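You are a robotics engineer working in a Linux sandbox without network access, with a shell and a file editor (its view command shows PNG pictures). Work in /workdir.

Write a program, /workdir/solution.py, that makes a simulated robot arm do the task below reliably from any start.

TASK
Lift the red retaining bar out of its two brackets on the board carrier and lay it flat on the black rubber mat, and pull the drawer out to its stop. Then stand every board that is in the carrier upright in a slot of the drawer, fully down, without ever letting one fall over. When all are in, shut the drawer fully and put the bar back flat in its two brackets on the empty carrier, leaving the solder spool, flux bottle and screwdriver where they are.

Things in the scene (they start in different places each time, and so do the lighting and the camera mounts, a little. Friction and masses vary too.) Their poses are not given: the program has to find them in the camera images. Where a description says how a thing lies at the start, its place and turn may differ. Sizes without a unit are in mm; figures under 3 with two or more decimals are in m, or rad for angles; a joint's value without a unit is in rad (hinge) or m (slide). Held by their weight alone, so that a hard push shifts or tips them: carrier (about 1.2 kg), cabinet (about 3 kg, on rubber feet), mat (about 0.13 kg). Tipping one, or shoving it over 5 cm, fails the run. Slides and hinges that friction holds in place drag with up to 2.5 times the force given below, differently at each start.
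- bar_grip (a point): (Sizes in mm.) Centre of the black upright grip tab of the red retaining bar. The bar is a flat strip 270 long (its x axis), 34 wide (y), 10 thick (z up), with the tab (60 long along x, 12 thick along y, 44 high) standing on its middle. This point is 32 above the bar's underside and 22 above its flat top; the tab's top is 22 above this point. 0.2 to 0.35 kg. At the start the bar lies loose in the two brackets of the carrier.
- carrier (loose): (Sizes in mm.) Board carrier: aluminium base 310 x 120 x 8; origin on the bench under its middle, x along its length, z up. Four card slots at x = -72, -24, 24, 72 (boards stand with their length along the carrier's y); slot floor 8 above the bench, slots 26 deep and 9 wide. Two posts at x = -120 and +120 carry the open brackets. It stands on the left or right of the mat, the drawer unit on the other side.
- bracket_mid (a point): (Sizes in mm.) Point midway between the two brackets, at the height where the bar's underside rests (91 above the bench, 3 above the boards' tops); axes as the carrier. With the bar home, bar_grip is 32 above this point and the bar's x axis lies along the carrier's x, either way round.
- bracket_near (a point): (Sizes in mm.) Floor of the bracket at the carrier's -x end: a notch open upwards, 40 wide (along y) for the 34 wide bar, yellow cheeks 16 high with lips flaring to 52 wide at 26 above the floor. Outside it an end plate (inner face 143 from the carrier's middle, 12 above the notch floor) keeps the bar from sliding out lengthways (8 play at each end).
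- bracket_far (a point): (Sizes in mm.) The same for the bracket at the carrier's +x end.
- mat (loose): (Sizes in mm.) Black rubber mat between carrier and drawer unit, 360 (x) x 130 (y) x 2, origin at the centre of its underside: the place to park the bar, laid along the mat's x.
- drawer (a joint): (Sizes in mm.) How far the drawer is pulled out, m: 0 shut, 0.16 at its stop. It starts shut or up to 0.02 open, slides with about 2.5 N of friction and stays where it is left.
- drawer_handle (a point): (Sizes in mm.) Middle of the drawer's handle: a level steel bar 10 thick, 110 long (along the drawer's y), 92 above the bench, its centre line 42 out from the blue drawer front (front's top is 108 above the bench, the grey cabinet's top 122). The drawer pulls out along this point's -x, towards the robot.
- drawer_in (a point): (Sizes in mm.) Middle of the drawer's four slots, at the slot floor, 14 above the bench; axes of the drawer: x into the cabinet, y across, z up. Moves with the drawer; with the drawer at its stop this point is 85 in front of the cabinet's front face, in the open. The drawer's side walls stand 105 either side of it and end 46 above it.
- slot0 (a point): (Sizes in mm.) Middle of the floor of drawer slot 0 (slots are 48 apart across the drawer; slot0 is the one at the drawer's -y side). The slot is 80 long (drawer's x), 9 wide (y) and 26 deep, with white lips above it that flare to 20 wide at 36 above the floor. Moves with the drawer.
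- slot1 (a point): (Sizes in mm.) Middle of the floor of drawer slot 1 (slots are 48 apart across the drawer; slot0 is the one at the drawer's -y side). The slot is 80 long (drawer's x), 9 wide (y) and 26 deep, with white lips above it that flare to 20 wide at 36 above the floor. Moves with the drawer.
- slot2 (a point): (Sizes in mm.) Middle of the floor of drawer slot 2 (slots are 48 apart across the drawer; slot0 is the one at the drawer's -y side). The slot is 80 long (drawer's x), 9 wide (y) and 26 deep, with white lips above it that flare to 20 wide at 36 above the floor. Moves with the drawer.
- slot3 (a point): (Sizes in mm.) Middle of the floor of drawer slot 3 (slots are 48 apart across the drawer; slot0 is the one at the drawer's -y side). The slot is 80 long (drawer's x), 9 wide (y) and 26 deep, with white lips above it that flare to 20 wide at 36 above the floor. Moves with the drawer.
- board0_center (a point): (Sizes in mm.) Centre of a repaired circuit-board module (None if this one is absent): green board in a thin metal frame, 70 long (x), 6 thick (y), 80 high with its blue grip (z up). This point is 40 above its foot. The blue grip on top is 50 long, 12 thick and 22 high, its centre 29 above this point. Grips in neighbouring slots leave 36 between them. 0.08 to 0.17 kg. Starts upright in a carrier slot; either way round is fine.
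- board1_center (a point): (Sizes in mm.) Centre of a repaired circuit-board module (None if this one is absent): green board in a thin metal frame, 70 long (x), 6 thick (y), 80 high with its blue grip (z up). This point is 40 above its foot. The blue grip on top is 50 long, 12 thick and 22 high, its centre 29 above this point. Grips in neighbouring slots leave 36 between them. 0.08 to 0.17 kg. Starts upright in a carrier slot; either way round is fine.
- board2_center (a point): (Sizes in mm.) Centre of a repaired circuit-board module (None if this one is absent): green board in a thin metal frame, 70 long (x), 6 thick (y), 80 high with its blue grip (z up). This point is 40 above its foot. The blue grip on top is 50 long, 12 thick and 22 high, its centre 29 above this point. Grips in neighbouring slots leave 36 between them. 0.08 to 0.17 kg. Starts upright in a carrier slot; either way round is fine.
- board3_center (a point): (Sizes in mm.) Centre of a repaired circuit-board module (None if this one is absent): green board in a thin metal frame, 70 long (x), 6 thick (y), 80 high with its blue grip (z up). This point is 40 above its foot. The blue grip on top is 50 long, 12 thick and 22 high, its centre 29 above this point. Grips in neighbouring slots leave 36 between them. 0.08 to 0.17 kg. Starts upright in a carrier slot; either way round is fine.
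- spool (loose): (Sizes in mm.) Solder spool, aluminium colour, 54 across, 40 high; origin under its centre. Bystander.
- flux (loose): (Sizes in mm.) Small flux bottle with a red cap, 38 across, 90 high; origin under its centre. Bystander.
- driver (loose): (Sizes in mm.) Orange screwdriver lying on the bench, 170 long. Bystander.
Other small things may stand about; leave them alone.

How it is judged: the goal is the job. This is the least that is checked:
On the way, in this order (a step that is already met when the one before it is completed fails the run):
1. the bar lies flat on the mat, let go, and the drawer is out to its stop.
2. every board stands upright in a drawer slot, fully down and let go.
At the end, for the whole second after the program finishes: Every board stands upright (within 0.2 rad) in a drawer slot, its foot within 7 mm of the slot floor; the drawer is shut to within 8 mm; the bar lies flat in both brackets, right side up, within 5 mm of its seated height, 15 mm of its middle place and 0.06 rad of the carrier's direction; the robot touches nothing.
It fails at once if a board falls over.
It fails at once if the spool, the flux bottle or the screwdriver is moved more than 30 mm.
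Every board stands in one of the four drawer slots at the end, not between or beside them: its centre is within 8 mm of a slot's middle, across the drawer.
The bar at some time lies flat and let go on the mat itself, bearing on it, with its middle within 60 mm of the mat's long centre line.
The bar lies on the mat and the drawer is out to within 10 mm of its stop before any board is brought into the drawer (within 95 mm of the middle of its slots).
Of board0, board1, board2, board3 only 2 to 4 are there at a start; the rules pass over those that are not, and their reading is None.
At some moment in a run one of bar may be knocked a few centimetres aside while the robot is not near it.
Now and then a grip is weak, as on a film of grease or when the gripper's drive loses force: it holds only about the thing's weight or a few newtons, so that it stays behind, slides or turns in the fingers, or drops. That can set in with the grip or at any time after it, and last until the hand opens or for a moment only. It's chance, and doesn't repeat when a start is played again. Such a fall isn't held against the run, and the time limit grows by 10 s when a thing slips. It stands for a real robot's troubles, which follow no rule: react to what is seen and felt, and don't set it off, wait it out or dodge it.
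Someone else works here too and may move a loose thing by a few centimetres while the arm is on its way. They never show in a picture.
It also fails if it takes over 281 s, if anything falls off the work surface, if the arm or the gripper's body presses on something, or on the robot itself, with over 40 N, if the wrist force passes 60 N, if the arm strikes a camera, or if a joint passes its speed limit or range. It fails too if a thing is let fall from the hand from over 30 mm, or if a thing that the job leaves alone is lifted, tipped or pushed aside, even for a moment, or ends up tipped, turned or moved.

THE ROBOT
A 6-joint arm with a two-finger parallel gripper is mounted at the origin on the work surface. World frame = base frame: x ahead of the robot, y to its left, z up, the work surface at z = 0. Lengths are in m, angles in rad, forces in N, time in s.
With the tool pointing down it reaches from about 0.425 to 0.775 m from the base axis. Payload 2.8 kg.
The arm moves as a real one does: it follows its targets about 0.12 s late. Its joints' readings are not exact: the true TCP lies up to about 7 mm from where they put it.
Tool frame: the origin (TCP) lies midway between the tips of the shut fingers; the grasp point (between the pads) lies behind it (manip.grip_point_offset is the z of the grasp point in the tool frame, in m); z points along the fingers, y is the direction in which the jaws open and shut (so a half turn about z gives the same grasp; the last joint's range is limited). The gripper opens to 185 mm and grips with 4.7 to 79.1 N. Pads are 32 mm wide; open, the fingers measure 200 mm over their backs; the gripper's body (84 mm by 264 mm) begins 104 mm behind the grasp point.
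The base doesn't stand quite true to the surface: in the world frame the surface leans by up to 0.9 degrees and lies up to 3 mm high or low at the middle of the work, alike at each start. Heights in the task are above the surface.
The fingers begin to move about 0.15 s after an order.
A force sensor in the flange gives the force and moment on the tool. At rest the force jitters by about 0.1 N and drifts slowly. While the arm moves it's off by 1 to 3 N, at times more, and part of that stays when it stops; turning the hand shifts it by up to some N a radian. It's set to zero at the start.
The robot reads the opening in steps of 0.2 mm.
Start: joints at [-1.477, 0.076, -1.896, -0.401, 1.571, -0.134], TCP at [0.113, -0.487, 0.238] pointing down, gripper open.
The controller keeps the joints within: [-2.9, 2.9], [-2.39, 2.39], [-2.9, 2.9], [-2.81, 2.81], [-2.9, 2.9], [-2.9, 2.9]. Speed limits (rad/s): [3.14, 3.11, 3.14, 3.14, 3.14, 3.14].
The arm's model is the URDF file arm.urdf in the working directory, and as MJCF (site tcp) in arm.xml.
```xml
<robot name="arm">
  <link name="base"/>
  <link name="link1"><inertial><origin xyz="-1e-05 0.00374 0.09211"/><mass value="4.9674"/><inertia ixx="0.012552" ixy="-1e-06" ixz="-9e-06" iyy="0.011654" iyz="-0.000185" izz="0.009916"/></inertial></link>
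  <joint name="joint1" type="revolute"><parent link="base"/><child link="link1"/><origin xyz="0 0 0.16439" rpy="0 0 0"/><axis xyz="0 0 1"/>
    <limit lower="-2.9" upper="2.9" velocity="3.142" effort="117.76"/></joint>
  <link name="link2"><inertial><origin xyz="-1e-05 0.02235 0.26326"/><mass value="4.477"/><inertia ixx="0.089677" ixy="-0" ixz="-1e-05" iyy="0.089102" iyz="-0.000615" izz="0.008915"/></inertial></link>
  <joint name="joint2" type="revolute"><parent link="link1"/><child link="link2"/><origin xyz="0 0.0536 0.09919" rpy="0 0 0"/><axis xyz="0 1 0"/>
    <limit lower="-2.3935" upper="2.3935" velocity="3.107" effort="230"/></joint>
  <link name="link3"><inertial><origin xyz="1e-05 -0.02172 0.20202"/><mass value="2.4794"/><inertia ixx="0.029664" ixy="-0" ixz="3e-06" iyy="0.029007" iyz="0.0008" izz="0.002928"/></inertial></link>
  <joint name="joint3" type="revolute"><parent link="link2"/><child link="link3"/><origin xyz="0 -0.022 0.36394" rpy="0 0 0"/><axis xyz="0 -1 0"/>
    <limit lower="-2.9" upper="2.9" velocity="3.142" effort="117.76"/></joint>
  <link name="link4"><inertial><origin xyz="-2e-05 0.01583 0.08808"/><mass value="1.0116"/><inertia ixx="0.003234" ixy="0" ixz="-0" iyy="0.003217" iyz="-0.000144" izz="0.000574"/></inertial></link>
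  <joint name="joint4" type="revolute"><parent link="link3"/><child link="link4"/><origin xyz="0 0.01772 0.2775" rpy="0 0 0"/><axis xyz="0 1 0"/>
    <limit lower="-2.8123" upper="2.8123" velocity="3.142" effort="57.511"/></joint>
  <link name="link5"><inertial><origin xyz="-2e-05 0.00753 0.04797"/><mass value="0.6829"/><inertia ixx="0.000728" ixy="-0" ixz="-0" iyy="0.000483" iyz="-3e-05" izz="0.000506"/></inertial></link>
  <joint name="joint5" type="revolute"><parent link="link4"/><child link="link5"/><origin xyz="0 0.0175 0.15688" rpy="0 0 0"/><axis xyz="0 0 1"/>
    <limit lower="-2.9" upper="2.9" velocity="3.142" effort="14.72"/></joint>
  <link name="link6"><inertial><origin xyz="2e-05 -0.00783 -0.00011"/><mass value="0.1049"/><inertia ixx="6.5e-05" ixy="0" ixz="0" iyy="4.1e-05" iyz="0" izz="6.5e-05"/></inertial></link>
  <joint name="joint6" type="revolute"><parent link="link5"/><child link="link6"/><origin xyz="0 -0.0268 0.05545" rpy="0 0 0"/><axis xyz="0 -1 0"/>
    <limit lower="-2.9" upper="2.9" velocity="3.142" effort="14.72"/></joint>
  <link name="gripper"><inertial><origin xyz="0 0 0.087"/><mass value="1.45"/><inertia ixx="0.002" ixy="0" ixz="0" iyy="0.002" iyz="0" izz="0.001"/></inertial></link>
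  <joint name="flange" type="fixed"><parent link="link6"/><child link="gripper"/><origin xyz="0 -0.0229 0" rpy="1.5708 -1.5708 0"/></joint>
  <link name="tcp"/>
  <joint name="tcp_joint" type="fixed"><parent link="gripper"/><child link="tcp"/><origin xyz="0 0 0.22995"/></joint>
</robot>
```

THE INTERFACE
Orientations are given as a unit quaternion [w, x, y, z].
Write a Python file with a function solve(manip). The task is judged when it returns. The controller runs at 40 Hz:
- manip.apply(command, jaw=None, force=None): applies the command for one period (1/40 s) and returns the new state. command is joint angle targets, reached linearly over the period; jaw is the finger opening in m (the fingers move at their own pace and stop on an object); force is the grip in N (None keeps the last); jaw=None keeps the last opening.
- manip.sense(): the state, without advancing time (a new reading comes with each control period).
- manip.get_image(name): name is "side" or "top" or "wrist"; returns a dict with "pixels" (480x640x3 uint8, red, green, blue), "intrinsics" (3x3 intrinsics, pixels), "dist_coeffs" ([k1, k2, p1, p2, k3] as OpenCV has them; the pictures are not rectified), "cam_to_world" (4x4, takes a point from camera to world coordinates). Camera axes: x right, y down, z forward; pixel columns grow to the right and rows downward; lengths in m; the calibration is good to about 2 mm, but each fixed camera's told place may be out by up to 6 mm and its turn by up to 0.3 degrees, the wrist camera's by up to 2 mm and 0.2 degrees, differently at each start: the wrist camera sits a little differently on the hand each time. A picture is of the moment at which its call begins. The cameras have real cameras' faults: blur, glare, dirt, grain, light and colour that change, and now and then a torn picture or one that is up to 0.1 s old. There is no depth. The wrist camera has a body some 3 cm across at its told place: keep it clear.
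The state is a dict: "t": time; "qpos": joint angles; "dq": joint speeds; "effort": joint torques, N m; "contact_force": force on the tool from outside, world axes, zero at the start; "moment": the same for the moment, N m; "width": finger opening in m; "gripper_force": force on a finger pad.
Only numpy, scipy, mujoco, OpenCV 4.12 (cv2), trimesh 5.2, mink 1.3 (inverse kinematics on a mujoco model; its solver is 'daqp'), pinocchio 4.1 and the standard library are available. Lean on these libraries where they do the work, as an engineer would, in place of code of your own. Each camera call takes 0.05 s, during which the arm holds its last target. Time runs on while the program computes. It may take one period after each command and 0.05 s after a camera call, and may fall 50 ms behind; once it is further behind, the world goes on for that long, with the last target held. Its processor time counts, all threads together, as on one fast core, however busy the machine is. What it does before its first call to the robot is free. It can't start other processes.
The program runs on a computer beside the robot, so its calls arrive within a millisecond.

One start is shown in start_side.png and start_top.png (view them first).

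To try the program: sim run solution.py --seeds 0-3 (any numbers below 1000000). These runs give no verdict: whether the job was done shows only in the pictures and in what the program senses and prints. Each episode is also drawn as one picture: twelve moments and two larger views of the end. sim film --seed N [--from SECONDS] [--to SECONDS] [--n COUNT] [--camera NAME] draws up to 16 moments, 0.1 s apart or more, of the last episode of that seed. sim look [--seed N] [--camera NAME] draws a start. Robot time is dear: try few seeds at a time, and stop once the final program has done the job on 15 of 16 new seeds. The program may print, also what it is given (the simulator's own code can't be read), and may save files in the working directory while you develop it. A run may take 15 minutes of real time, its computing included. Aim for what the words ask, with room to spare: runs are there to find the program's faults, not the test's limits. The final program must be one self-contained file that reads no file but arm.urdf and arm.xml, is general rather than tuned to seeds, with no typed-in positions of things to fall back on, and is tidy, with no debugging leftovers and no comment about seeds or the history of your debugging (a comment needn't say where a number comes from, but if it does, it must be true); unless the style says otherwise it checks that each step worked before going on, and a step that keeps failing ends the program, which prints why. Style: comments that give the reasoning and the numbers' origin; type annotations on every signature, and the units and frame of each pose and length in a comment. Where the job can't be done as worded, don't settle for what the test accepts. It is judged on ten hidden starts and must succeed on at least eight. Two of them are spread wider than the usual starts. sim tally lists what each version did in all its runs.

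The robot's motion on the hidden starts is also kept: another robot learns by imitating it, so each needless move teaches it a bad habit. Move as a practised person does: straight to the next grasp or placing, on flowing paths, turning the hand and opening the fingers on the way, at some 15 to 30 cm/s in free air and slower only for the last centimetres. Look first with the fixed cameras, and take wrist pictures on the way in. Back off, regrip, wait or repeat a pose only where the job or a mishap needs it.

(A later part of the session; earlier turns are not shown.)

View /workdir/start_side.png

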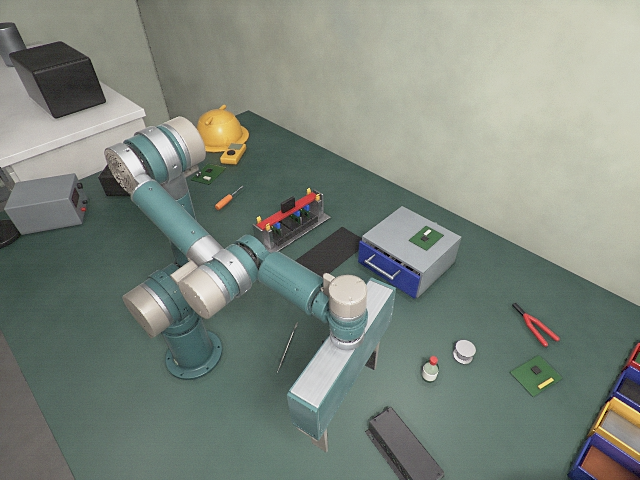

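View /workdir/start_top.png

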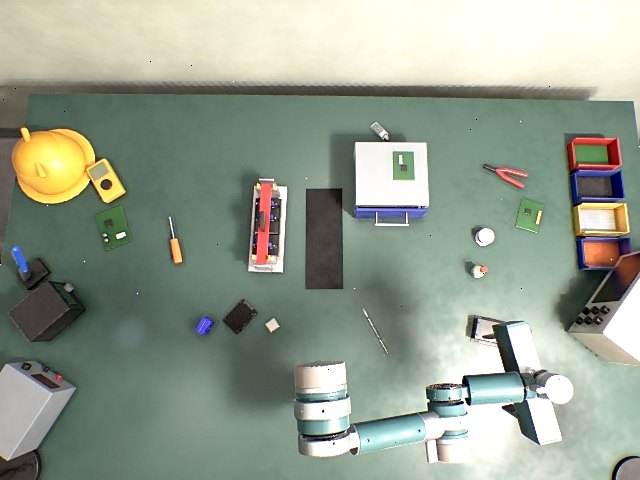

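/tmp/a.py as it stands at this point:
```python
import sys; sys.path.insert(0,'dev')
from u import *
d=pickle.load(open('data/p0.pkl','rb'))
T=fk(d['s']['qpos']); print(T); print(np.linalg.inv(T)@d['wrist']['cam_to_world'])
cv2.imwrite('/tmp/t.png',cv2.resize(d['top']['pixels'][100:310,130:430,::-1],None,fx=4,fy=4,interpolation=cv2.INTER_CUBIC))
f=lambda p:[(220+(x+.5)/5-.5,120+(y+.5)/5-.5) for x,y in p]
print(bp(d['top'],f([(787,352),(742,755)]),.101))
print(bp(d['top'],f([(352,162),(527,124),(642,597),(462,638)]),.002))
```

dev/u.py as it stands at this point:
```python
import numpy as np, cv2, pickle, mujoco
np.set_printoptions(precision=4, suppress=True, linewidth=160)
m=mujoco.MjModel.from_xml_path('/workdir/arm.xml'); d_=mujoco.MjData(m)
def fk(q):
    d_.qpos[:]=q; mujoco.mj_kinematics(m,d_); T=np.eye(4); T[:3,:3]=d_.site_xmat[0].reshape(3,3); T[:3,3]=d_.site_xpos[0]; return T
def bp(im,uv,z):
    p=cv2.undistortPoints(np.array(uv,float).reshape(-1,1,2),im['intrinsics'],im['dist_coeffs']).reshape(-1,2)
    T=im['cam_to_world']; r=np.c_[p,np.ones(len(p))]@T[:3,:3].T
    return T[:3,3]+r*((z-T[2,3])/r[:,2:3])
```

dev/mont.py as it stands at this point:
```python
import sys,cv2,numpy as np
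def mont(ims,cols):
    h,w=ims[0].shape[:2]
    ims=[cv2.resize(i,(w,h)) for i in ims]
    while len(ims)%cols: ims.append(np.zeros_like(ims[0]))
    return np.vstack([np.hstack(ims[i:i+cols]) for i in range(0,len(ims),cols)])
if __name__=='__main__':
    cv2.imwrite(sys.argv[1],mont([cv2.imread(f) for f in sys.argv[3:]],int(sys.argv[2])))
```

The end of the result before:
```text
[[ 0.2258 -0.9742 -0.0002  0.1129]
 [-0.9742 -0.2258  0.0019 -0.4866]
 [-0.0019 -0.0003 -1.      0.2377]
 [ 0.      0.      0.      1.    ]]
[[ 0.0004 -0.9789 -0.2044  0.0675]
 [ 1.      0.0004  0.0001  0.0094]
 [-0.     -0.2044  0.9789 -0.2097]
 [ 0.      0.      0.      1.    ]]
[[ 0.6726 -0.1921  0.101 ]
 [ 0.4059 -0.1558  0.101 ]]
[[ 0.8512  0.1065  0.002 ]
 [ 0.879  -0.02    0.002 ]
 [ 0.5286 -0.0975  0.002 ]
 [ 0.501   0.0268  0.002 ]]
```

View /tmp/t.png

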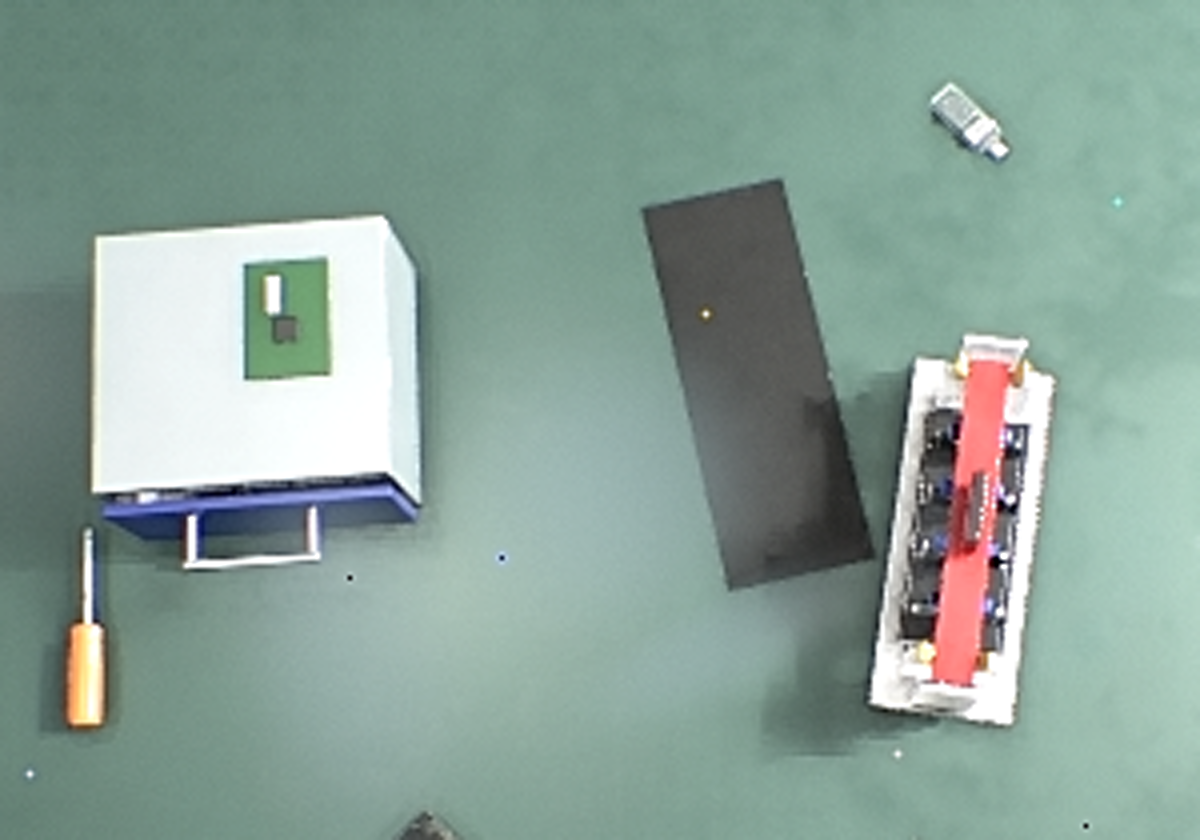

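```bash
cd /workdir; cat >> /tmp/a.py <<'E'
f=lambda p:[(130+(x+.5)/4-.5,100+(y+.5)/4-.5) for x,y in p]
print(bp(d['top'],f([(95,237),(385,216),(388,474),(91,492)]),.122))
print(bp(d['top'],f([(184,567),(322,558)]),.092))
print(bp(d['top'],f([(104,510),(388,491)]),.108))
E
python /tmp/a.py | tail -8
cat > dev/plib.py <<'E'
import numpy as np, mujoco, mink, pickle
class P:
    def __init__(s,manip):
        s.m=manip; s.model=mujoco.MjModel.from_xml_path('arm.xml'); s.cfg=mink.Configuration(s.model)
        s.task=mink.FrameTask('tcp','site',1.0,1.0); s.s=manip.sense(); s.q=s.s['qpos'].copy(); s.cfg.update(s.q)
        T=s.cfg.get_transform_frame_to_world('tcp','site').as_matrix(); s.p=np.r_[T[:3,3],np.arctan2(T[1,0],T[0,0])]
        s.log=[]; s.ims=[]
    def go(s,p,jaw=None,force=None):
        c,n=np.cos(p[3]),np.sin(p[3]); T=np.eye(4); T[:3,:3]=[[c,n,0],[n,-c,0],[0,0,-1]]; T[:3,3]=p[:3]
        s.task.set_target(mink.SE3.from_matrix(T))
        for _ in range(3): s.cfg.integrate_inplace(mink.solve_ik(s.cfg,[s.task],1.0,'daqp',1e-8),1.0)
        s.q=s.cfg.q.copy(); s.p=np.array(p,float); s.s=s.m.apply(s.q,jaw,force); s.log.append((s.q,s.s))
    def move(s,p,v=.25,jaw=None,force=None,snap=0,settle=10):
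        a=s.p.copy(); p=np.array(p,float); n=int(40*max(.4,1.5*np.linalg.norm((p-a)[:3])/v,1.5*abs(p[3]-a[3])/1.5))
        for i in range(1,n+1):
            u=i/n; s.go(a+(p-a)*(u*u*(3-2*u)),jaw,force)
            if snap and i%snap==0: s.snap('mv')
        for _ in range(settle): s.go(p)
    def hold(s,n,jaw=None,force=None):
        for _ in range(n): s.go(s.p,jaw,force)
    def snap(s,tag,cam='wrist'):
        a=s.m.sense(); im=s.m.get_image(cam); im=dict(im); im.update(tag=tag,cam=cam,s=a,s2=s.m.sense()); s.ims.append(im); return im
    def save(s,f): pickle.dump((s.log,s.ims),open(f,'wb'))
E
cat > /tmp/body.py <<'E'
def solve(manip):
    p=P(manip); p.snap('top','top'); p.snap('side','side')
    b=np.array([.539,-.174]); y=-.135
    p.move([*b,.26,y],jaw=.05); p.snap('bar26')
    p.move([*b,.19,y]); p.snap('bar19')
    p.move([*b,.15,y]); p.snap('bar15')
    p.move([*b,.26,y],snap=4)
    p.move([*b,.22,y+1.57]); p.snap('bar22r')
    p.move([.69,0,.22,.23]); p.snap('mat')
    p.move([.545,.335,.26,1.5]); p.snap('h26')
    p.move([.545,.335,.16,1.5]); p.snap('h16')
    p.move([.545,.335,.2,-.07]); p.snap('h20r'); p.hold(40,jaw=0); p.snap('shut')
    p.save('data/p1.pkl')
E
cat dev/plib.py /tmp/body.py > dev/probe1.py
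```

```text
[[0.7836 0.5507 0.122 ]
 [0.7981 0.3076 0.122 ]
 [0.5768 0.2958 0.122 ]
 [0.5646 0.5373 0.122 ]]
[[0.508  0.4685 0.092 ]
 [0.5144 0.3549 0.092 ]]
[[0.5528 0.5315 0.108 ]
 [0.5662 0.2988 0.108 ]]
```

```bash
cd /workdir; sed -i 's/\.545,\.335/.511,.412/g; s/1\.5\]/1.62]/; s/-\.07\]/.05]/' /tmp/body.py; cat dev/plib.py /tmp/body.py > dev/probe1.py; sim run dev/probe1.py --seeds 0; cat > /tmp/b.py <<'E'
import sys; sys.path.insert(0,'dev')
from u import *; from mont import mont
log,ims=pickle.load(open(sys.argv[1],'rb'))
L=[i for i in ims if i['cam']=='wrist' and i['tag']!='mv']
print([i['tag'] for i in L])
cv2.imwrite('/tmp/m.png',mont([i['pixels'][...,::-1] for i in L],3))
for i in ims:
    if i['cam']=='wrist': print(i['tag'],i['s']['t'],i['s2']['t'],(np.linalg.inv(fk(i['s']['qpos']))@i['cam_to_world'])[:3,3],(np.linalg.inv(fk(i['s2']['qpos']))@i['cam_to_world'])[:3,3], i['s']['width'],i['s']['contact_force'])
E
python /tmp/b.py data/p1.pkl
```

View /tmp/m.png

```text
seed 0: ran (17.87 s, 0.1 s of it while the program computed)
  peaks (forces smoothed over 0.04 s; joint_speed as a share of its limit): {'wrist_N': 2.86, 'joint_speed': 0.53}
seed 0 drawn, picture: /workdir/pics/film_2_0.png
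1 run
['bar26', 'bar19', 'bar15', 'bar22r', 'mat', 'h26', 'h16', 'h20r', 'shut']
bar26 3.5 3.55 [ 0.0675  0.0094 -0.2097] [ 0.0675  0.0094 -0.2097] 0.050049 [-7.5601 -2.9686 -0.1337]
bar19 4.2 4.25 [ 0.0675  0.0094 -0.2097] [ 0.0675  0.0094 -0.2096] 0.050049 [-6.9961 -2.7223  0.2889]
bar15 4.9 4.95 [ 0.0675  0.0094 -0.2097] [ 0.0675  0.0094 -0.2096] 0.050049 [-7.0089 -2.8822 -0.1136]
mv 5.05 5.1 [ 0.0675  0.0094 -0.2097] [ 0.0678  0.0095 -0.2102] 0.050049 [-7.3913 -2.9202 -0.1516]
mv 5.2 5.25 [ 0.0675  0.0094 -0.2097] [ 0.0675  0.0094 -0.2044] 0.050049 [-7.1045 -3.5561 -2.8649]
mv 5.35 5.4 [ 0.0675  0.0094 -0.2097] [ 0.0677  0.0094 -0.2025] 0.050049 [-6.4914 -2.996  -0.0517]
mv 5.5 5.55 [ 0.0675  0.0094 -0.2097] [ 0.0677  0.0094 -0.2018] 0.050049 [-7.4378 -3.5632 -0.9848]
mv 5.65 5.7 [ 0.0675  0.0094 -0.2097] [ 0.0676  0.0094 -0.2025] 0.050049 [-7.4016 -3.1125  0.1526]
mv 5.8 5.85 [ 0.0675  0.0094 -0.2097] [ 0.0676  0.0094 -0.2048] 0.050049 [-6.7337 -3.0029 -0.0101]
bar22r 7.95 8.0 [ 0.0675  0.0094 -0.2097] [ 0.0675  0.0094 -0.2104] 0.050049 [ -4.8955 -11.886    0.1402]
mat 9.625 9.675 [ 0.0675  0.0094 -0.2097] [ 0.0674  0.0093 -0.2094] 0.050049 [-7.7654 -5.4851  0.0759]
h26 12.625 12.675 [ 0.0675  0.0094 -0.2097] [ 0.0675  0.0094 -0.2097] 0.050049 [ -3.0763 -12.7491  -0.1852]
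h16 13.525 13.575 [ 0.0675  0.0094 -0.2097] [ 0.0675  0.0094 -0.2098] 0.050049 [ -3.9729 -12.2087   0.4371]
h20r 15.375 15.425 [ 0.0675  0.0094 -0.2097] [ 0.0675  0.0094 -0.2091] 0.050049 [-7.4635 -4.4528 -0.605 ]
shut 16.425 16.475 [ 0.0675  0.0094 -0.2097] [ 0.0675  0.0094 -0.2097] 0.000402 [-7.63   -3.7414 -0.5783]
```

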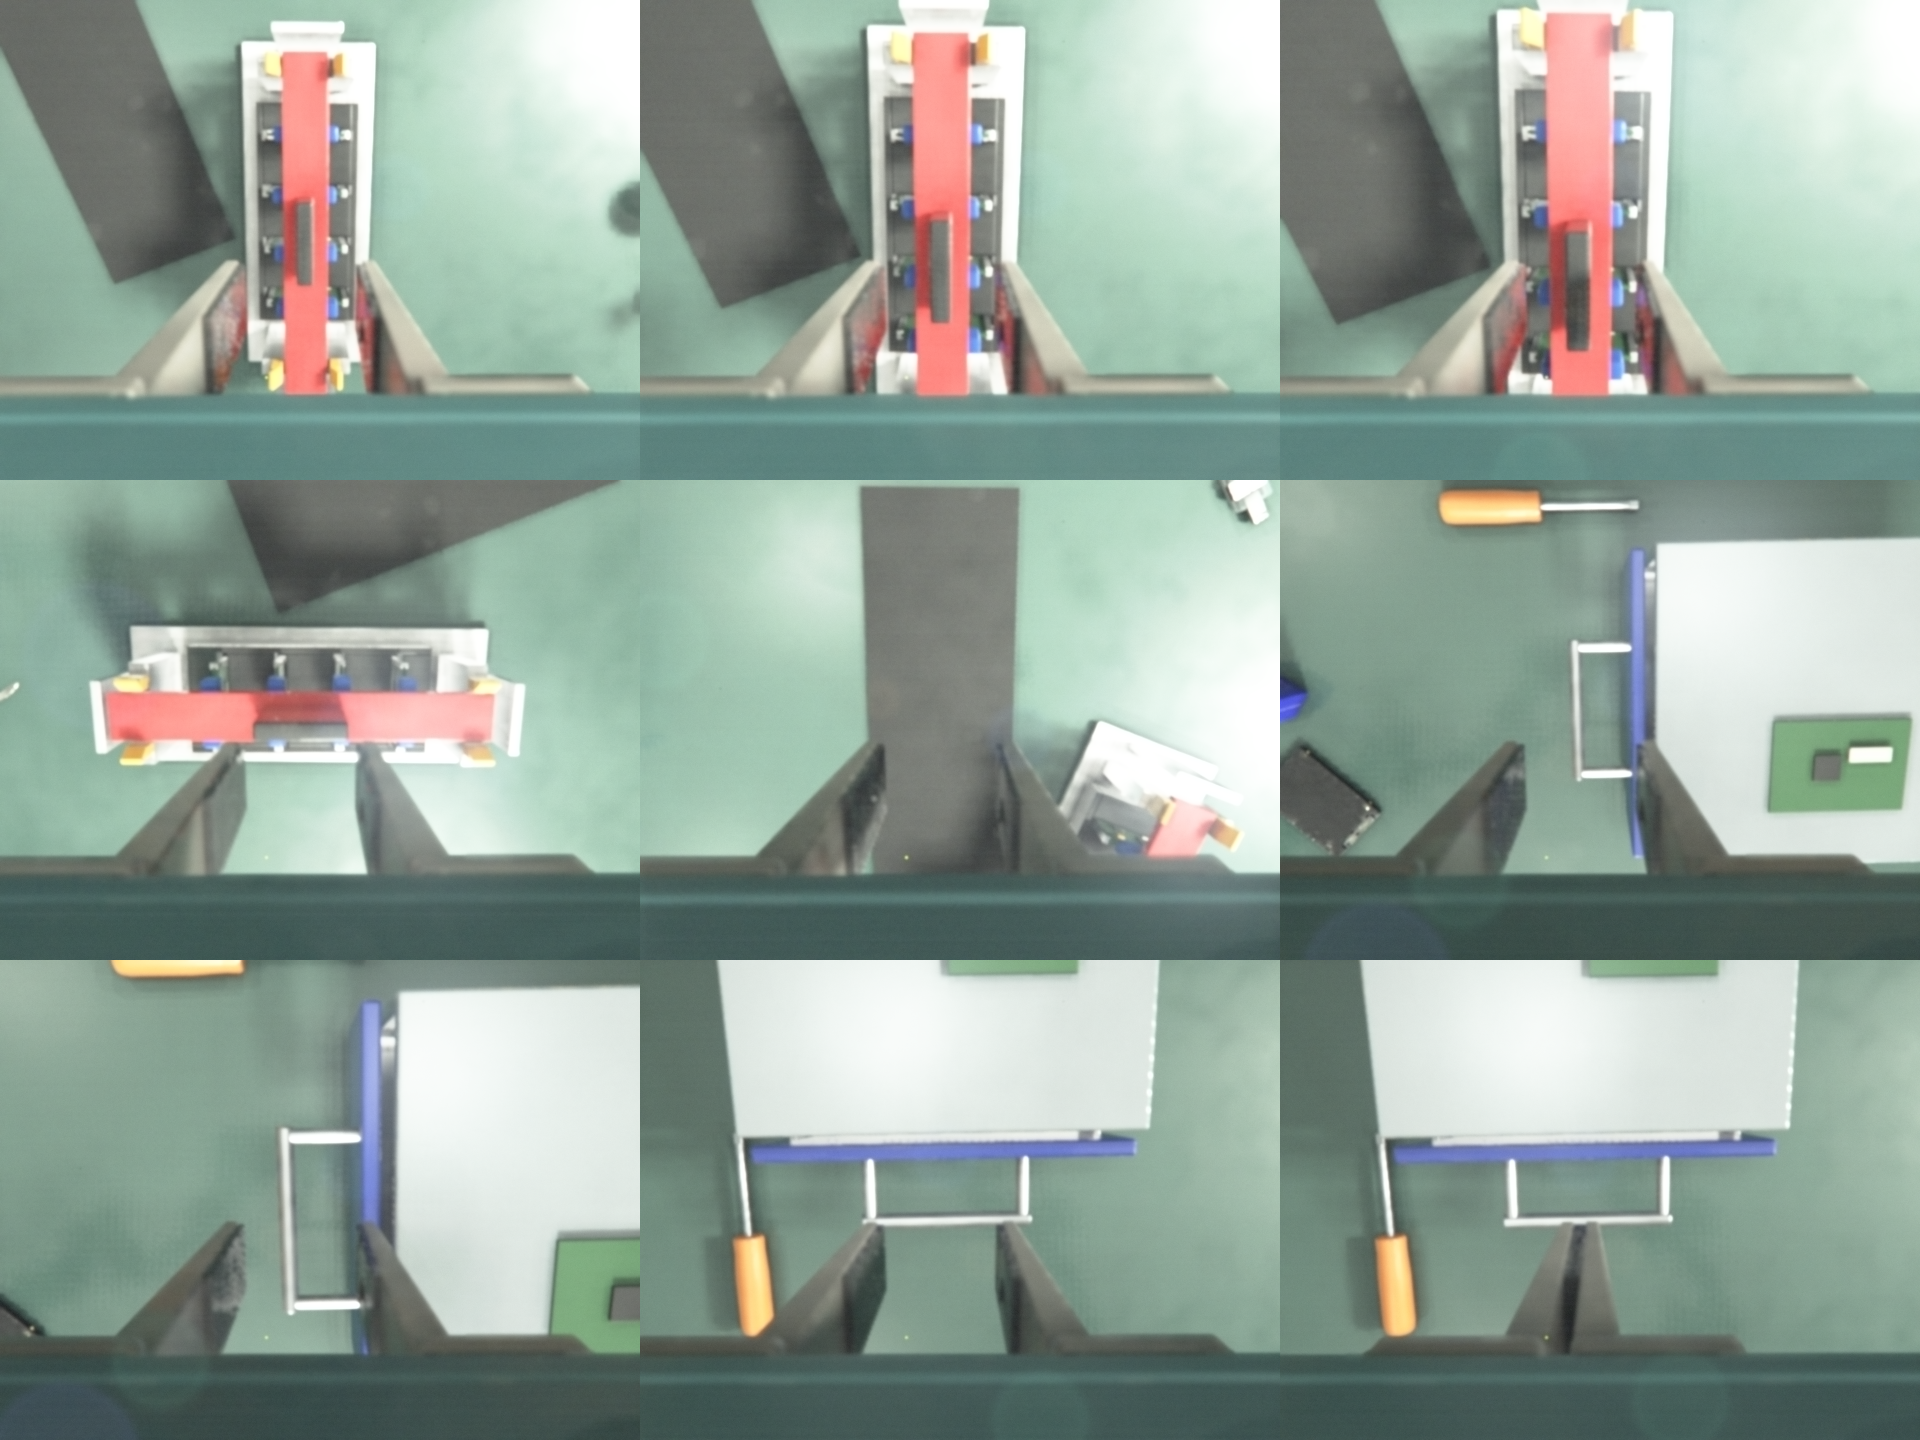

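```bash
cd /workdir; cat > /tmp/c.py <<'E'
import sys; sys.path.insert(0,'dev')
from u import *
log,ims=pickle.load(open('data/p1.pkl','rb'))
I={i['tag']:i for i in ims}
for z in (.092,.097):
  print(z,bp(I['h16'],[(284,168),(292,354)],z), bp(I['h20r'],[(222,261),(392,258)],z),bp(I['h26'],[(295,160),(299,300)],z))
print(bp(I['bar22r'],[(106,213),(493,212),(108,260),(492,258)],.101))
print(bp(I['bar15'],[(287,232),(308,232),(286,350),(308,350)],.145))
print(bp(I['bar22r'],[(210,202),(276,202),(341,202),(406,202)],.088))
t=np.array([l[1]['t'] for l in log]); qc=np.array([l[0] for l in log]); q=np.array([l[1]['qpos'] for l in log])
print(np.c_[t,qc[:,0],q[:,0],qc[:,0]-q[:,0]][0:130:4])
print(np.c_[t,[l[1]['width'] for l in log]][:50:2].T)
print((q-qc)[-5:])
E
python /tmp/c.py
```

```text
0.092 [[0.4982 0.4647 0.092 ]
 [0.5069 0.3523 0.092 ]] [[0.4971 0.467  0.092 ]
 [0.505  0.3541 0.092 ]] [[0.4983 0.4649 0.092 ]
 [0.5059 0.3533 0.092 ]]
0.097 [[0.4985 0.4649 0.097 ]
 [0.5071 0.3546 0.097 ]] [[0.4984 0.4661 0.097 ]
 [0.5062 0.3549 0.097 ]] [[0.4986 0.4651 0.097 ]
 [0.5061 0.3549 0.097 ]]
[[ 0.4067 -0.1362  0.101 ]
 [ 0.6691 -0.1714  0.101 ]
 [ 0.4006 -0.1688  0.101 ]
 [ 0.6664 -0.2038  0.101 ]]
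[[ 0.5674 -0.1724  0.145 ]
 [ 0.5661 -0.1817  0.145 ]
 [ 0.5114 -0.1635  0.145 ]
 [ 0.51   -0.1738  0.145 ]]
[[ 0.4753 -0.1396  0.088 ]
 [ 0.5216 -0.1459  0.088 ]
 [ 0.5672 -0.1522  0.088 ]
 [ 0.6128 -0.1584  0.088 ]]
[[ 0.125  -1.4768 -1.477   0.0002]
 [ 0.225  -1.4728 -1.477   0.0042]
 [ 0.325  -1.4635 -1.475   0.0115]
 [ 0.425  -1.4494 -1.4665  0.0171]
 [ 0.525  -1.4304 -1.452   0.0216]
 [ 0.625  -1.4067 -1.4327  0.026 ]
 [ 0.725  -1.3785 -1.4089  0.0304]
 [ 0.825  -1.3459 -1.3808  0.0349]
 [ 0.925  -1.3091 -1.3485  0.0394]
 [ 1.025  -1.2683 -1.3122  0.0439]
 [ 1.125  -1.2238 -1.2719  0.048 ]
 [ 1.225  -1.1761 -1.2279  0.0518]
 [ 1.325  -1.1256 -1.1806  0.055 ]
 [ 1.425  -1.0729 -1.1305  0.0575]
 [ 1.525  -1.0188 -1.0781  0.0593]
 [ 1.625  -0.964  -1.0242  0.0603]
 [ 1.725  -0.9092 -0.9695  0.0603]
 [ 1.825  -0.8552 -0.9147  0.0595]
 [ 1.925  -0.8028 -0.8607  0.0579]
 [ 2.025  -0.7525 -0.8081  0.0556]
 [ 2.125  -0.7049 -0.7575  0.0526]
 [ 2.225  -0.6604 -0.7096  0.0491]
 [ 2.325  -0.6194 -0.6647  0.0453]
 [ 2.425  -0.582  -0.6231  0.0411]
 [ 2.525  -0.5486 -0.5853  0.0367]
 [ 2.625  -0.5191 -0.5513  0.0322]
 [ 2.725  -0.4936 -0.5212  0.0276]
 [ 2.825  -0.4724 -0.4956  0.0232]
 [ 2.925  -0.4553 -0.4742  0.0189]
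 [ 3.025  -0.4426 -0.457   0.0144]
 [ 3.125  -0.4343 -0.444   0.0097]
 [ 3.225  -0.4307 -0.4354  0.0047]
 [ 3.325  -0.4305 -0.4314  0.0008]]
[[0.125  0.175  0.225  0.275  0.325  0.375  0.425  0.475  0.525  0.575  0.625  0.675  0.725  0.775  0.825  0.875  0.925  0.975  1.025  1.075  1.125  1.175
  1.225  1.275  1.325 ]
 [0.1845 0.1845 0.1845 0.1833 0.1769 0.1686 0.1596 0.1503 0.1411 0.1317 0.1222 0.1128 0.1035 0.0941 0.0846 0.0752 0.0659 0.0567 0.0523 0.0509 0.0503 0.05
  0.05   0.05   0.05  ]]
[[ 0.0004  0.     -0.     -0.      0.     -0.    ]
 [ 0.0004  0.     -0.     -0.      0.     -0.    ]
 [ 0.0004  0.     -0.     -0.      0.     -0.    ]
 [ 0.0004  0.     -0.     -0.      0.     -0.    ]
 [ 0.0004  0.     -0.     -0.      0.     -0.    ]]
```

```bash
cd /workdir; cat > /tmp/body.py <<'E'
def guard(p,d,dist,v,fmax):
    d=np.array(d,float); a=p.p.copy(); p.hold(4); f0=np.mean([l[1]['contact_force'] for l in p.log[-3:]],0); n=int(dist/v*40)
    for i in range(1,n+1):
        p.go(a+np.r_[d*dist*i/n,0]); f=p.s['contact_force']-f0
        if -f@d>fmax or np.linalg.norm(f)>20: print('contact',p.s['t'],dist*i/n,f,p.p); p.go(p.p-np.r_[d*v*.11,0]); break
    p.hold(8); print('  after',p.s['contact_force']-f0)
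def solve(manip):
    np.set_printoptions(precision=4,suppress=True)
    p=P(manip); p.snap('top','top'); p.snap('side','side')
    b=np.array([.5385,-.173]); y=-.132
    p.move([*b,.2,y],jaw=.045); p.move([*b,.107,y],.15); p.snap('bargrasp0'); p.hold(25,jaw=0,force=40); p.snap('bargrasp'); print(p.s)
    p.move([*b,.17,y]); p.snap('barlift'); print(p.s)
    p.move([.66,-.005,.17,.23]); p.snap('barover'); p.move([.66,-.005,.035,.23]); guard(p,[0,0,-1],.03,.02,4)
    p.hold(20,jaw=.04); p.snap('bardown'); p.move([.66,-.005,.19,.23]); p.snap('barmat')
    h=np.array([.5025,.41]); yd=.07; e=np.array([np.cos(yd),np.sin(yd)])
    p.move([*h,.19,yd+1.571]); p.move([*h,.08,yd+1.571],.15); p.hold(25,jaw=0,force=15); p.snap('hgrasp'); print(p.s)
    guard(p,[*-e,0],.17,.04,12); p.snap('hopen'); p.hold(20,jaw=.04); p.move(p.p+[0,0,.11,0]); p.snap('hopenup')
    s=p.p[:2]+e*.125
    p.move([*s,.2,yd+1.571]); p.snap('dr20r'); p.move([*s,.2,yd]); p.snap('dr20'); p.snap('top2','top');p.snap('side2','side'); p.move([*s,.14,yd]); p.snap('dr14')
    c=np.array([np.cos(y),np.sin(y)]); k=np.array([.5385,-.1715])-c*.024
    p.move([*s,.2,yd]); p.move([*k,.2,y+1.571]); p.snap('car20'); p.move([*k,.12,y+1.571]); p.snap('car12');p.move([*k,.066,y+1.571],.1); p.snap('car7')
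    p.hold(25,jaw=0,force=30); p.snap('bgrasp'); print(p.s); p.move([*k,.2,y+1.571]); p.snap('blift'); print(p.s)
    s2=s+np.array([-e[1],e[0]])*.024
    p.move([*s2,.2,yd]); p.snap('bover'); p.move([*s2,.135,yd]); p.snap('bover2')
    p.save('data/p2.pkl')
E
cat dev/plib.py /tmp/body.py > dev/probe2.py; sim run dev/probe2.py --seeds 0; python - <<'E'
import sys; sys.path.insert(0,'dev')
from u import *; from mont import mont
log,ims=pickle.load(open('data/p2.pkl','rb'))
L=[i for i in ims if i['cam']=='wrist' and i['tag']!='mv']
print([i['tag'] for i in L])
cv2.imwrite('/tmp/m.png',mont([i['pixels'][...,::-1] for i in L[:9]],3))
cv2.imwrite('/tmp/m2.png',mont([i['pixels'][...,::-1] for i in L[9:]],3))
E
```

View /tmp/m.png

View /tmp/m2.png

```text
seed 0: ran (40.52 s, 0.07 s of it while the program computed)
  peaks (forces smoothed over 0.04 s; joint_speed as a share of its limit): {'wrist_N': 15.58, 'joint_speed': 0.48}
  printed:
    {'t': 5.375, 'qpos': array([-0.4291,  0.4576, -1.9366, -0.8235,  1.5708, -0.2975]), 'dq': array([-0.0011, -0.    , -0.001 , -0.0004, -0.0001, -0.0004]), 'effort': array([  4.7949, -28.3023,   8.1758,  -7.8898,  -0.0963,  -0.6171]), 'contact_force': array([-7.4844, -3.5256,  0.3438]), 'moment': array([-0.21  ,  0.2931,  0.0302]), 'gripper_force': 39.79681670665741, 'width': 0.011859}
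    {'t': 6.075, 'qpos': array([-0.4291,  0.3391, -1.841 , -0.6053,  1.5708, -0.2975]), 'dq': array([-0.0001, -0.0002,  0.0025,  0.0277, -0.0015,  0.0013]), 'effort': array([  4.4363, -30.8948,  25.3103,  -3.5258,  -0.1273,  -0.5217]), 'contact_force': array([-7.2447, -2.56  , -3.0572]), 'moment': array([-0.0772,  0.2712,  0.0472]), 'gripper_force': 39.840540289878845, 'width': 0.011859}
    contact 9.725 0.0185 [-8.9476 -1.6491 12.7461] [ 0.66   -0.005   0.0165  0.23  ]
      after [-8.2252  0.014  16.1474]
    {'t': 16.7, 'qpos': array([ 0.5811,  0.6779, -1.6351, -0.7418,  1.5707, -1.0599]), 'dq': array([-0.0008,  0.0015, -0.0019, -0.0021,  0.0026, -0.0001]), 'effort': array([  5.2529, -32.6076,   9.4858,  -8.0934,  -0.5671,  -0.6002]), 'contact_force': array([ -2.5418, -13.2193,   0.0714]), 'moment': array([-0.6041, -0.0788,  0.0929]), 'gripper_force': 14.997273534536362, 'width': 0.009648}
      after [ 8.5157  1.523  -1.7894]
    {'t': 33.4, 'qpos': array([-0.4398,  0.5112, -2.072 , -1.0125,  1.5707, -1.8788]), 'dq': array([ 0.0006,  0.0002,  0.0008,  0.0007, -0.0008,  0.0005]), 'effort': array([ -4.7297, -22.5482,   7.2659,  -8.0481,  -0.0614,  -0.741 ]), 'contact_force': array([ -4.7483, -12.1175,   0.6383]), 'moment': array([-0.4125,  0.2   ,  0.1198]), 'gripper_force': 29.9803027510643, 'width': 0.011859}
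    {'t': 34.5, 'qpos': array([-0.4398,  0.2358, -1.8619, -0.5226,  1.5707, -1.8788]), 'dq': array([0.0021, 0.0009, 0.0118, 0.0195, 0.0021, 0.002 ]), 'effort': array([ -4.7894, -32.7977,  24.8673,  -3.1201,   0.027 ,  -0.7794]), 'contact_force': array([ -4.7845, -12.1074,  -0.949 ]), 'moment': array([-0.3746,  0.1726,  0.1271]), 'gripper_force': 29.979673326015472, 'width': 0.011859}
seed 0 drawn, picture: /workdir/pics/film_3_0.png
1 run
['bargrasp0', 'bargrasp', 'barlift', 'barover', 'bardown', 'barmat', 'hgrasp', 'hopen', 'hopenup', 'dr20r', 'dr20', 'dr14', 'car20', 'car12', 'car7', 'bgrasp', 'blift', 'bover', 'bover2']
```

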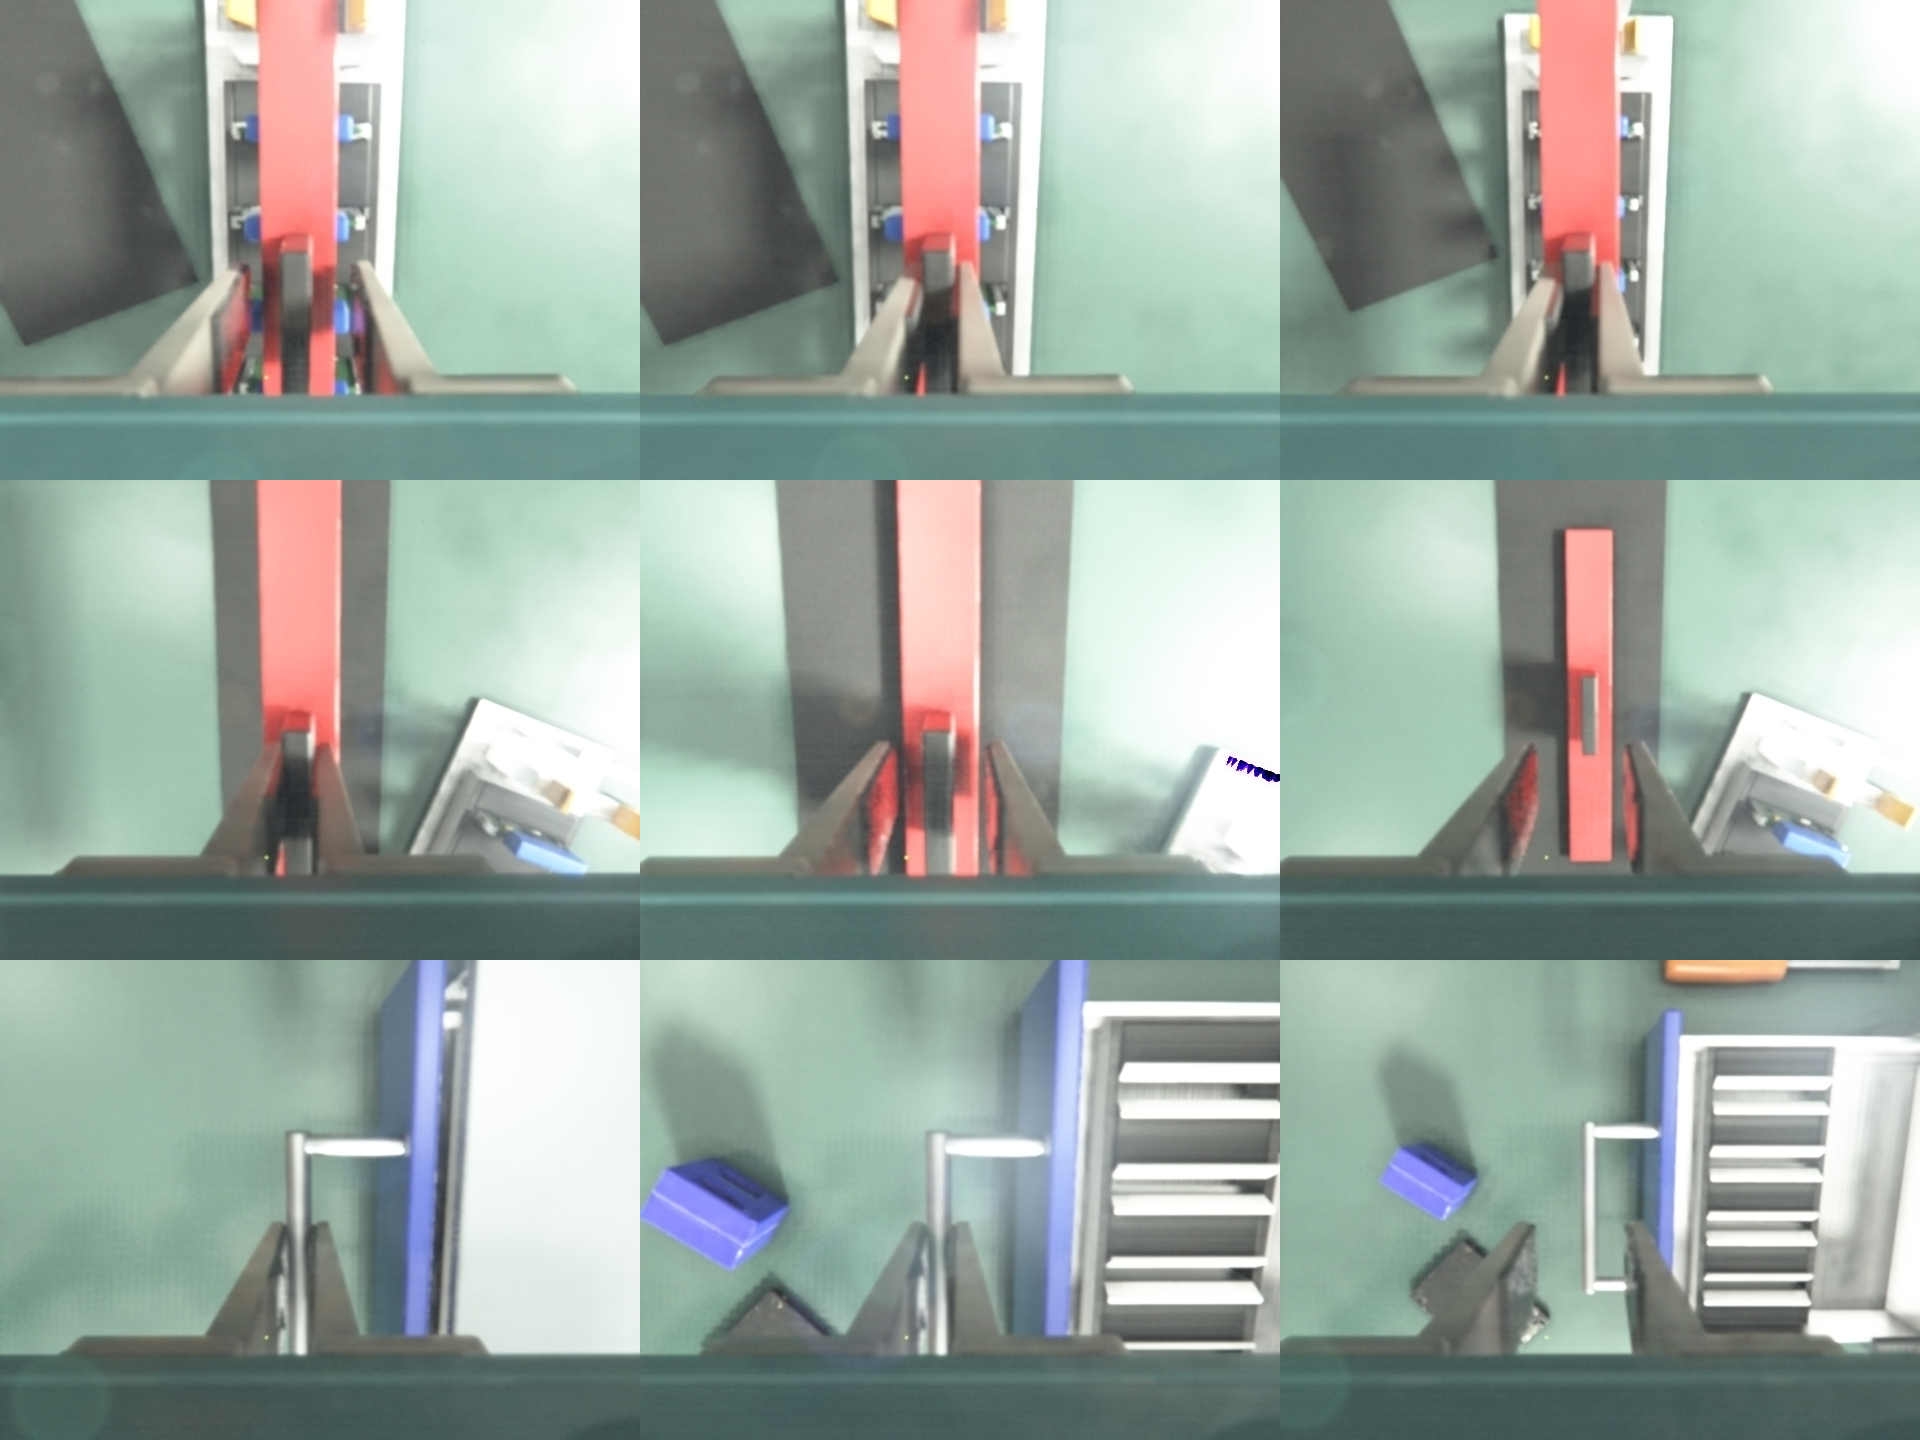

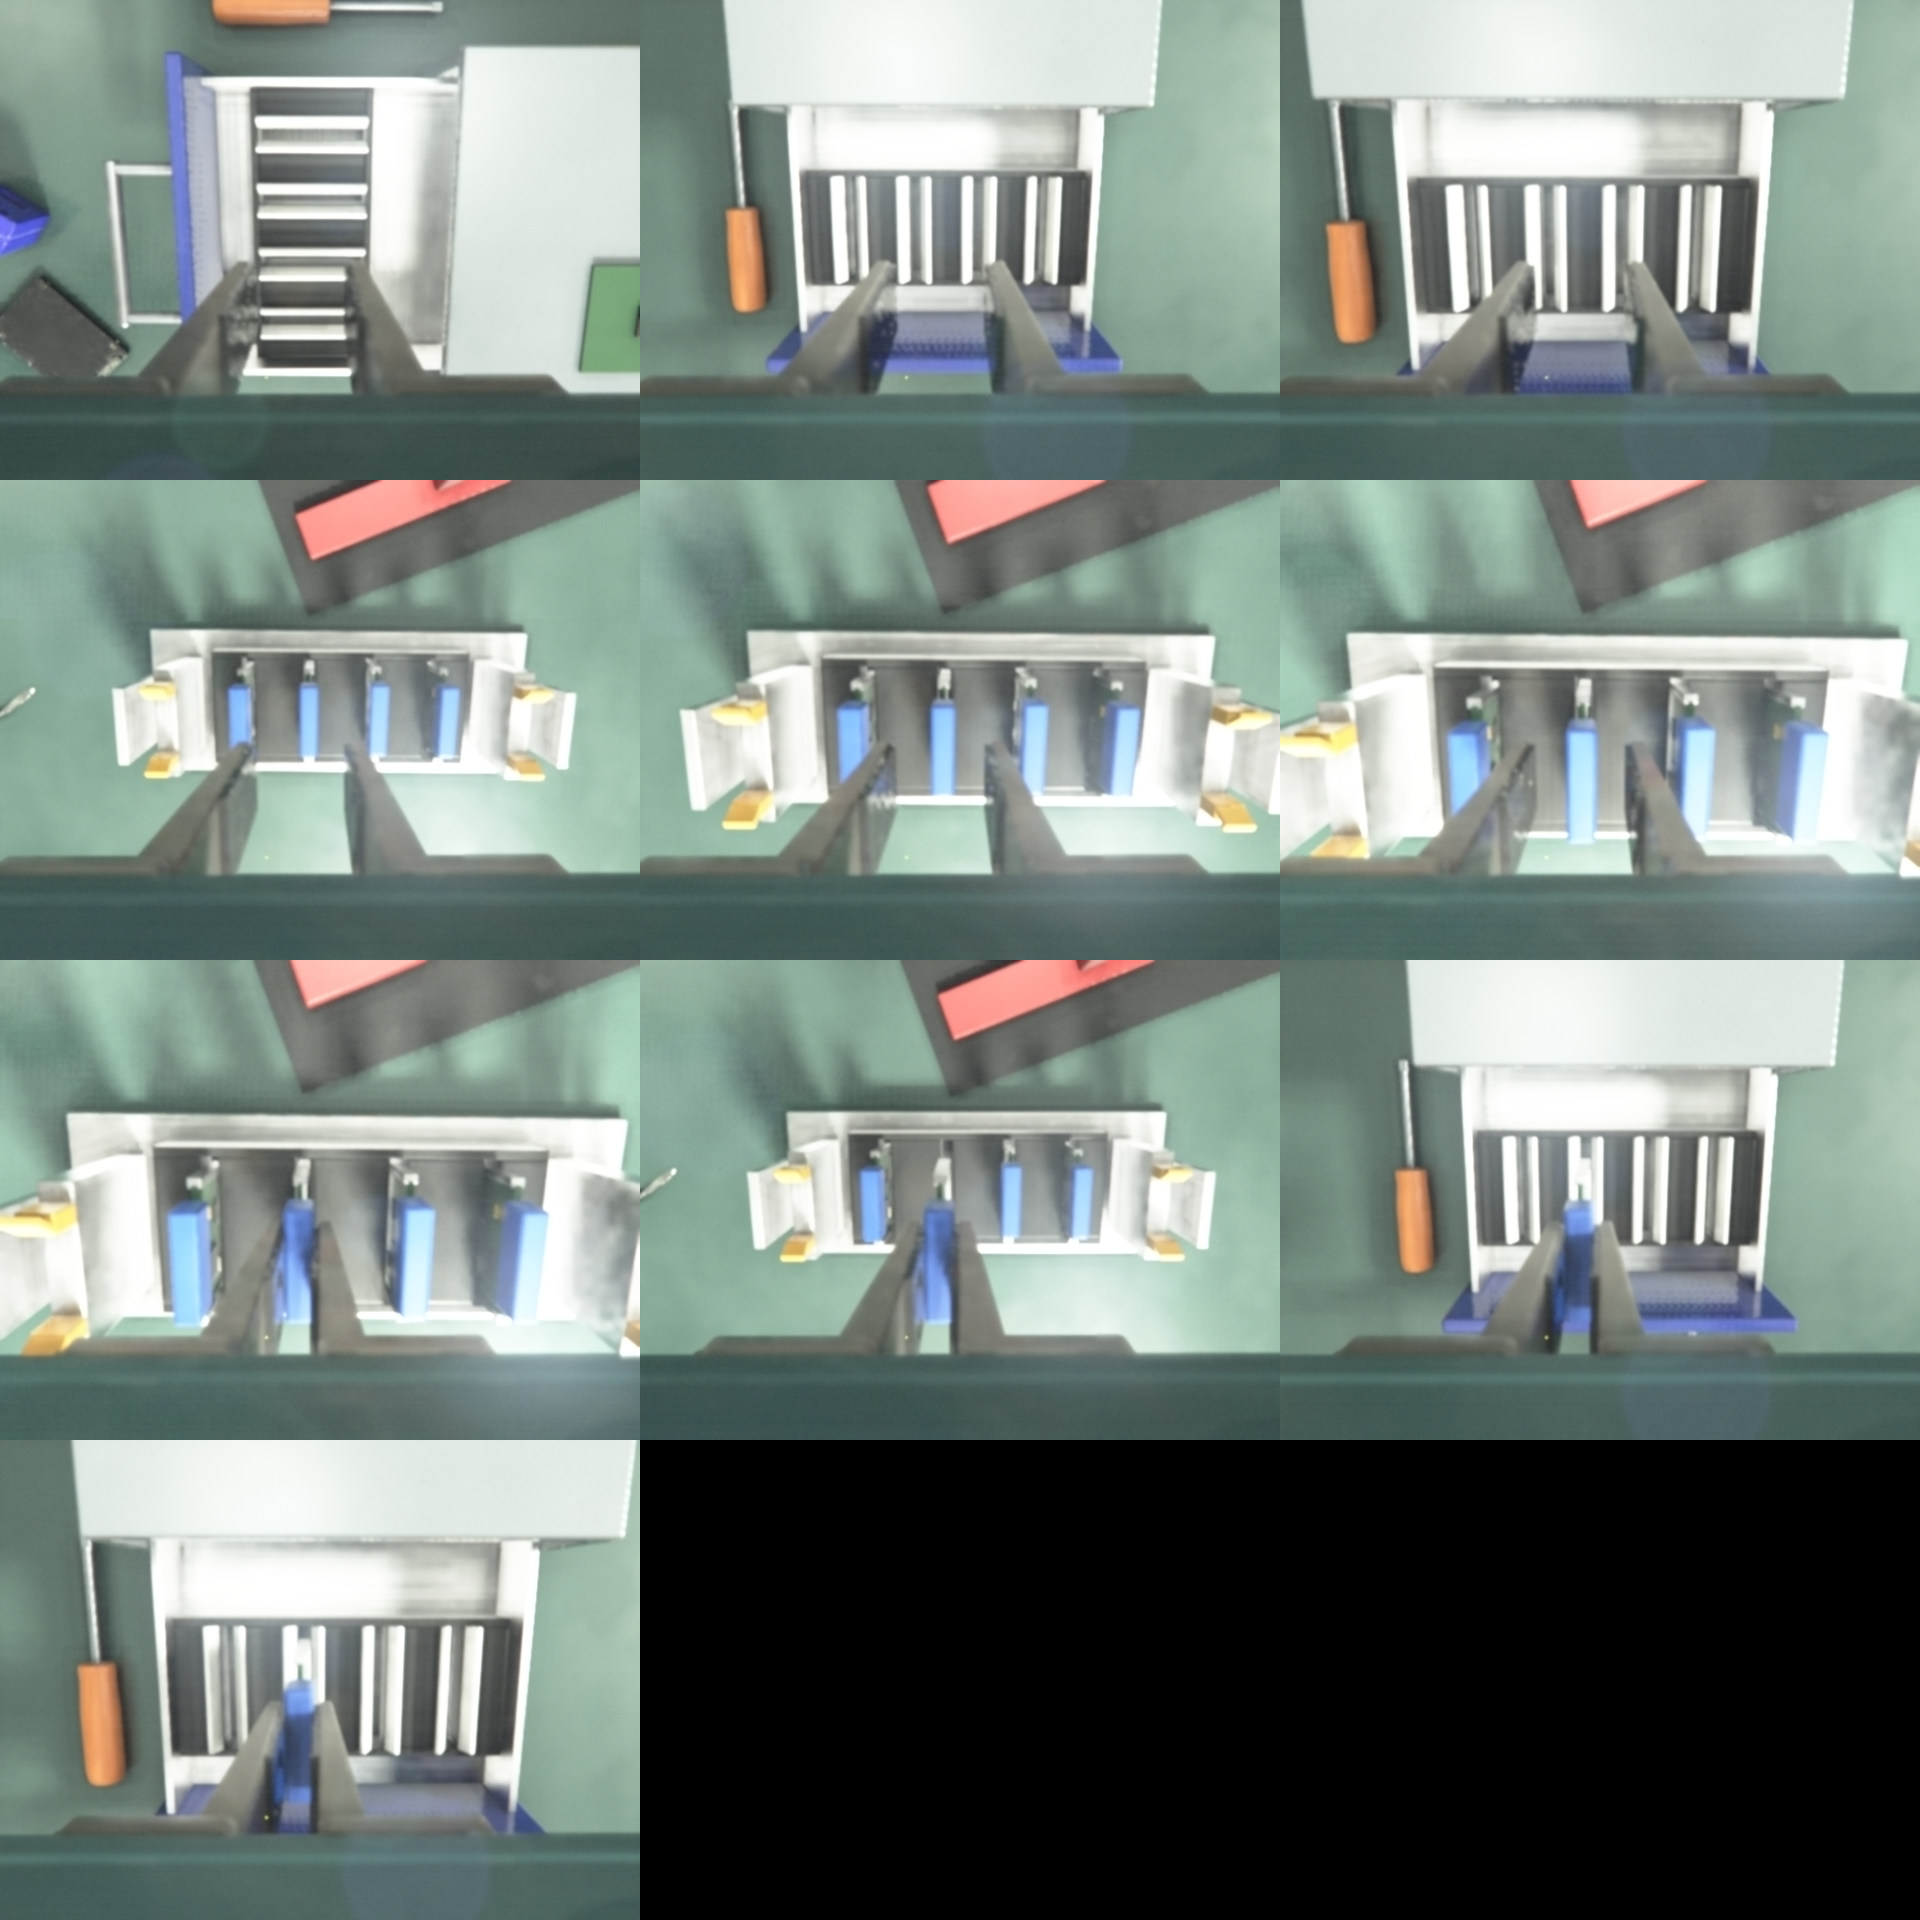

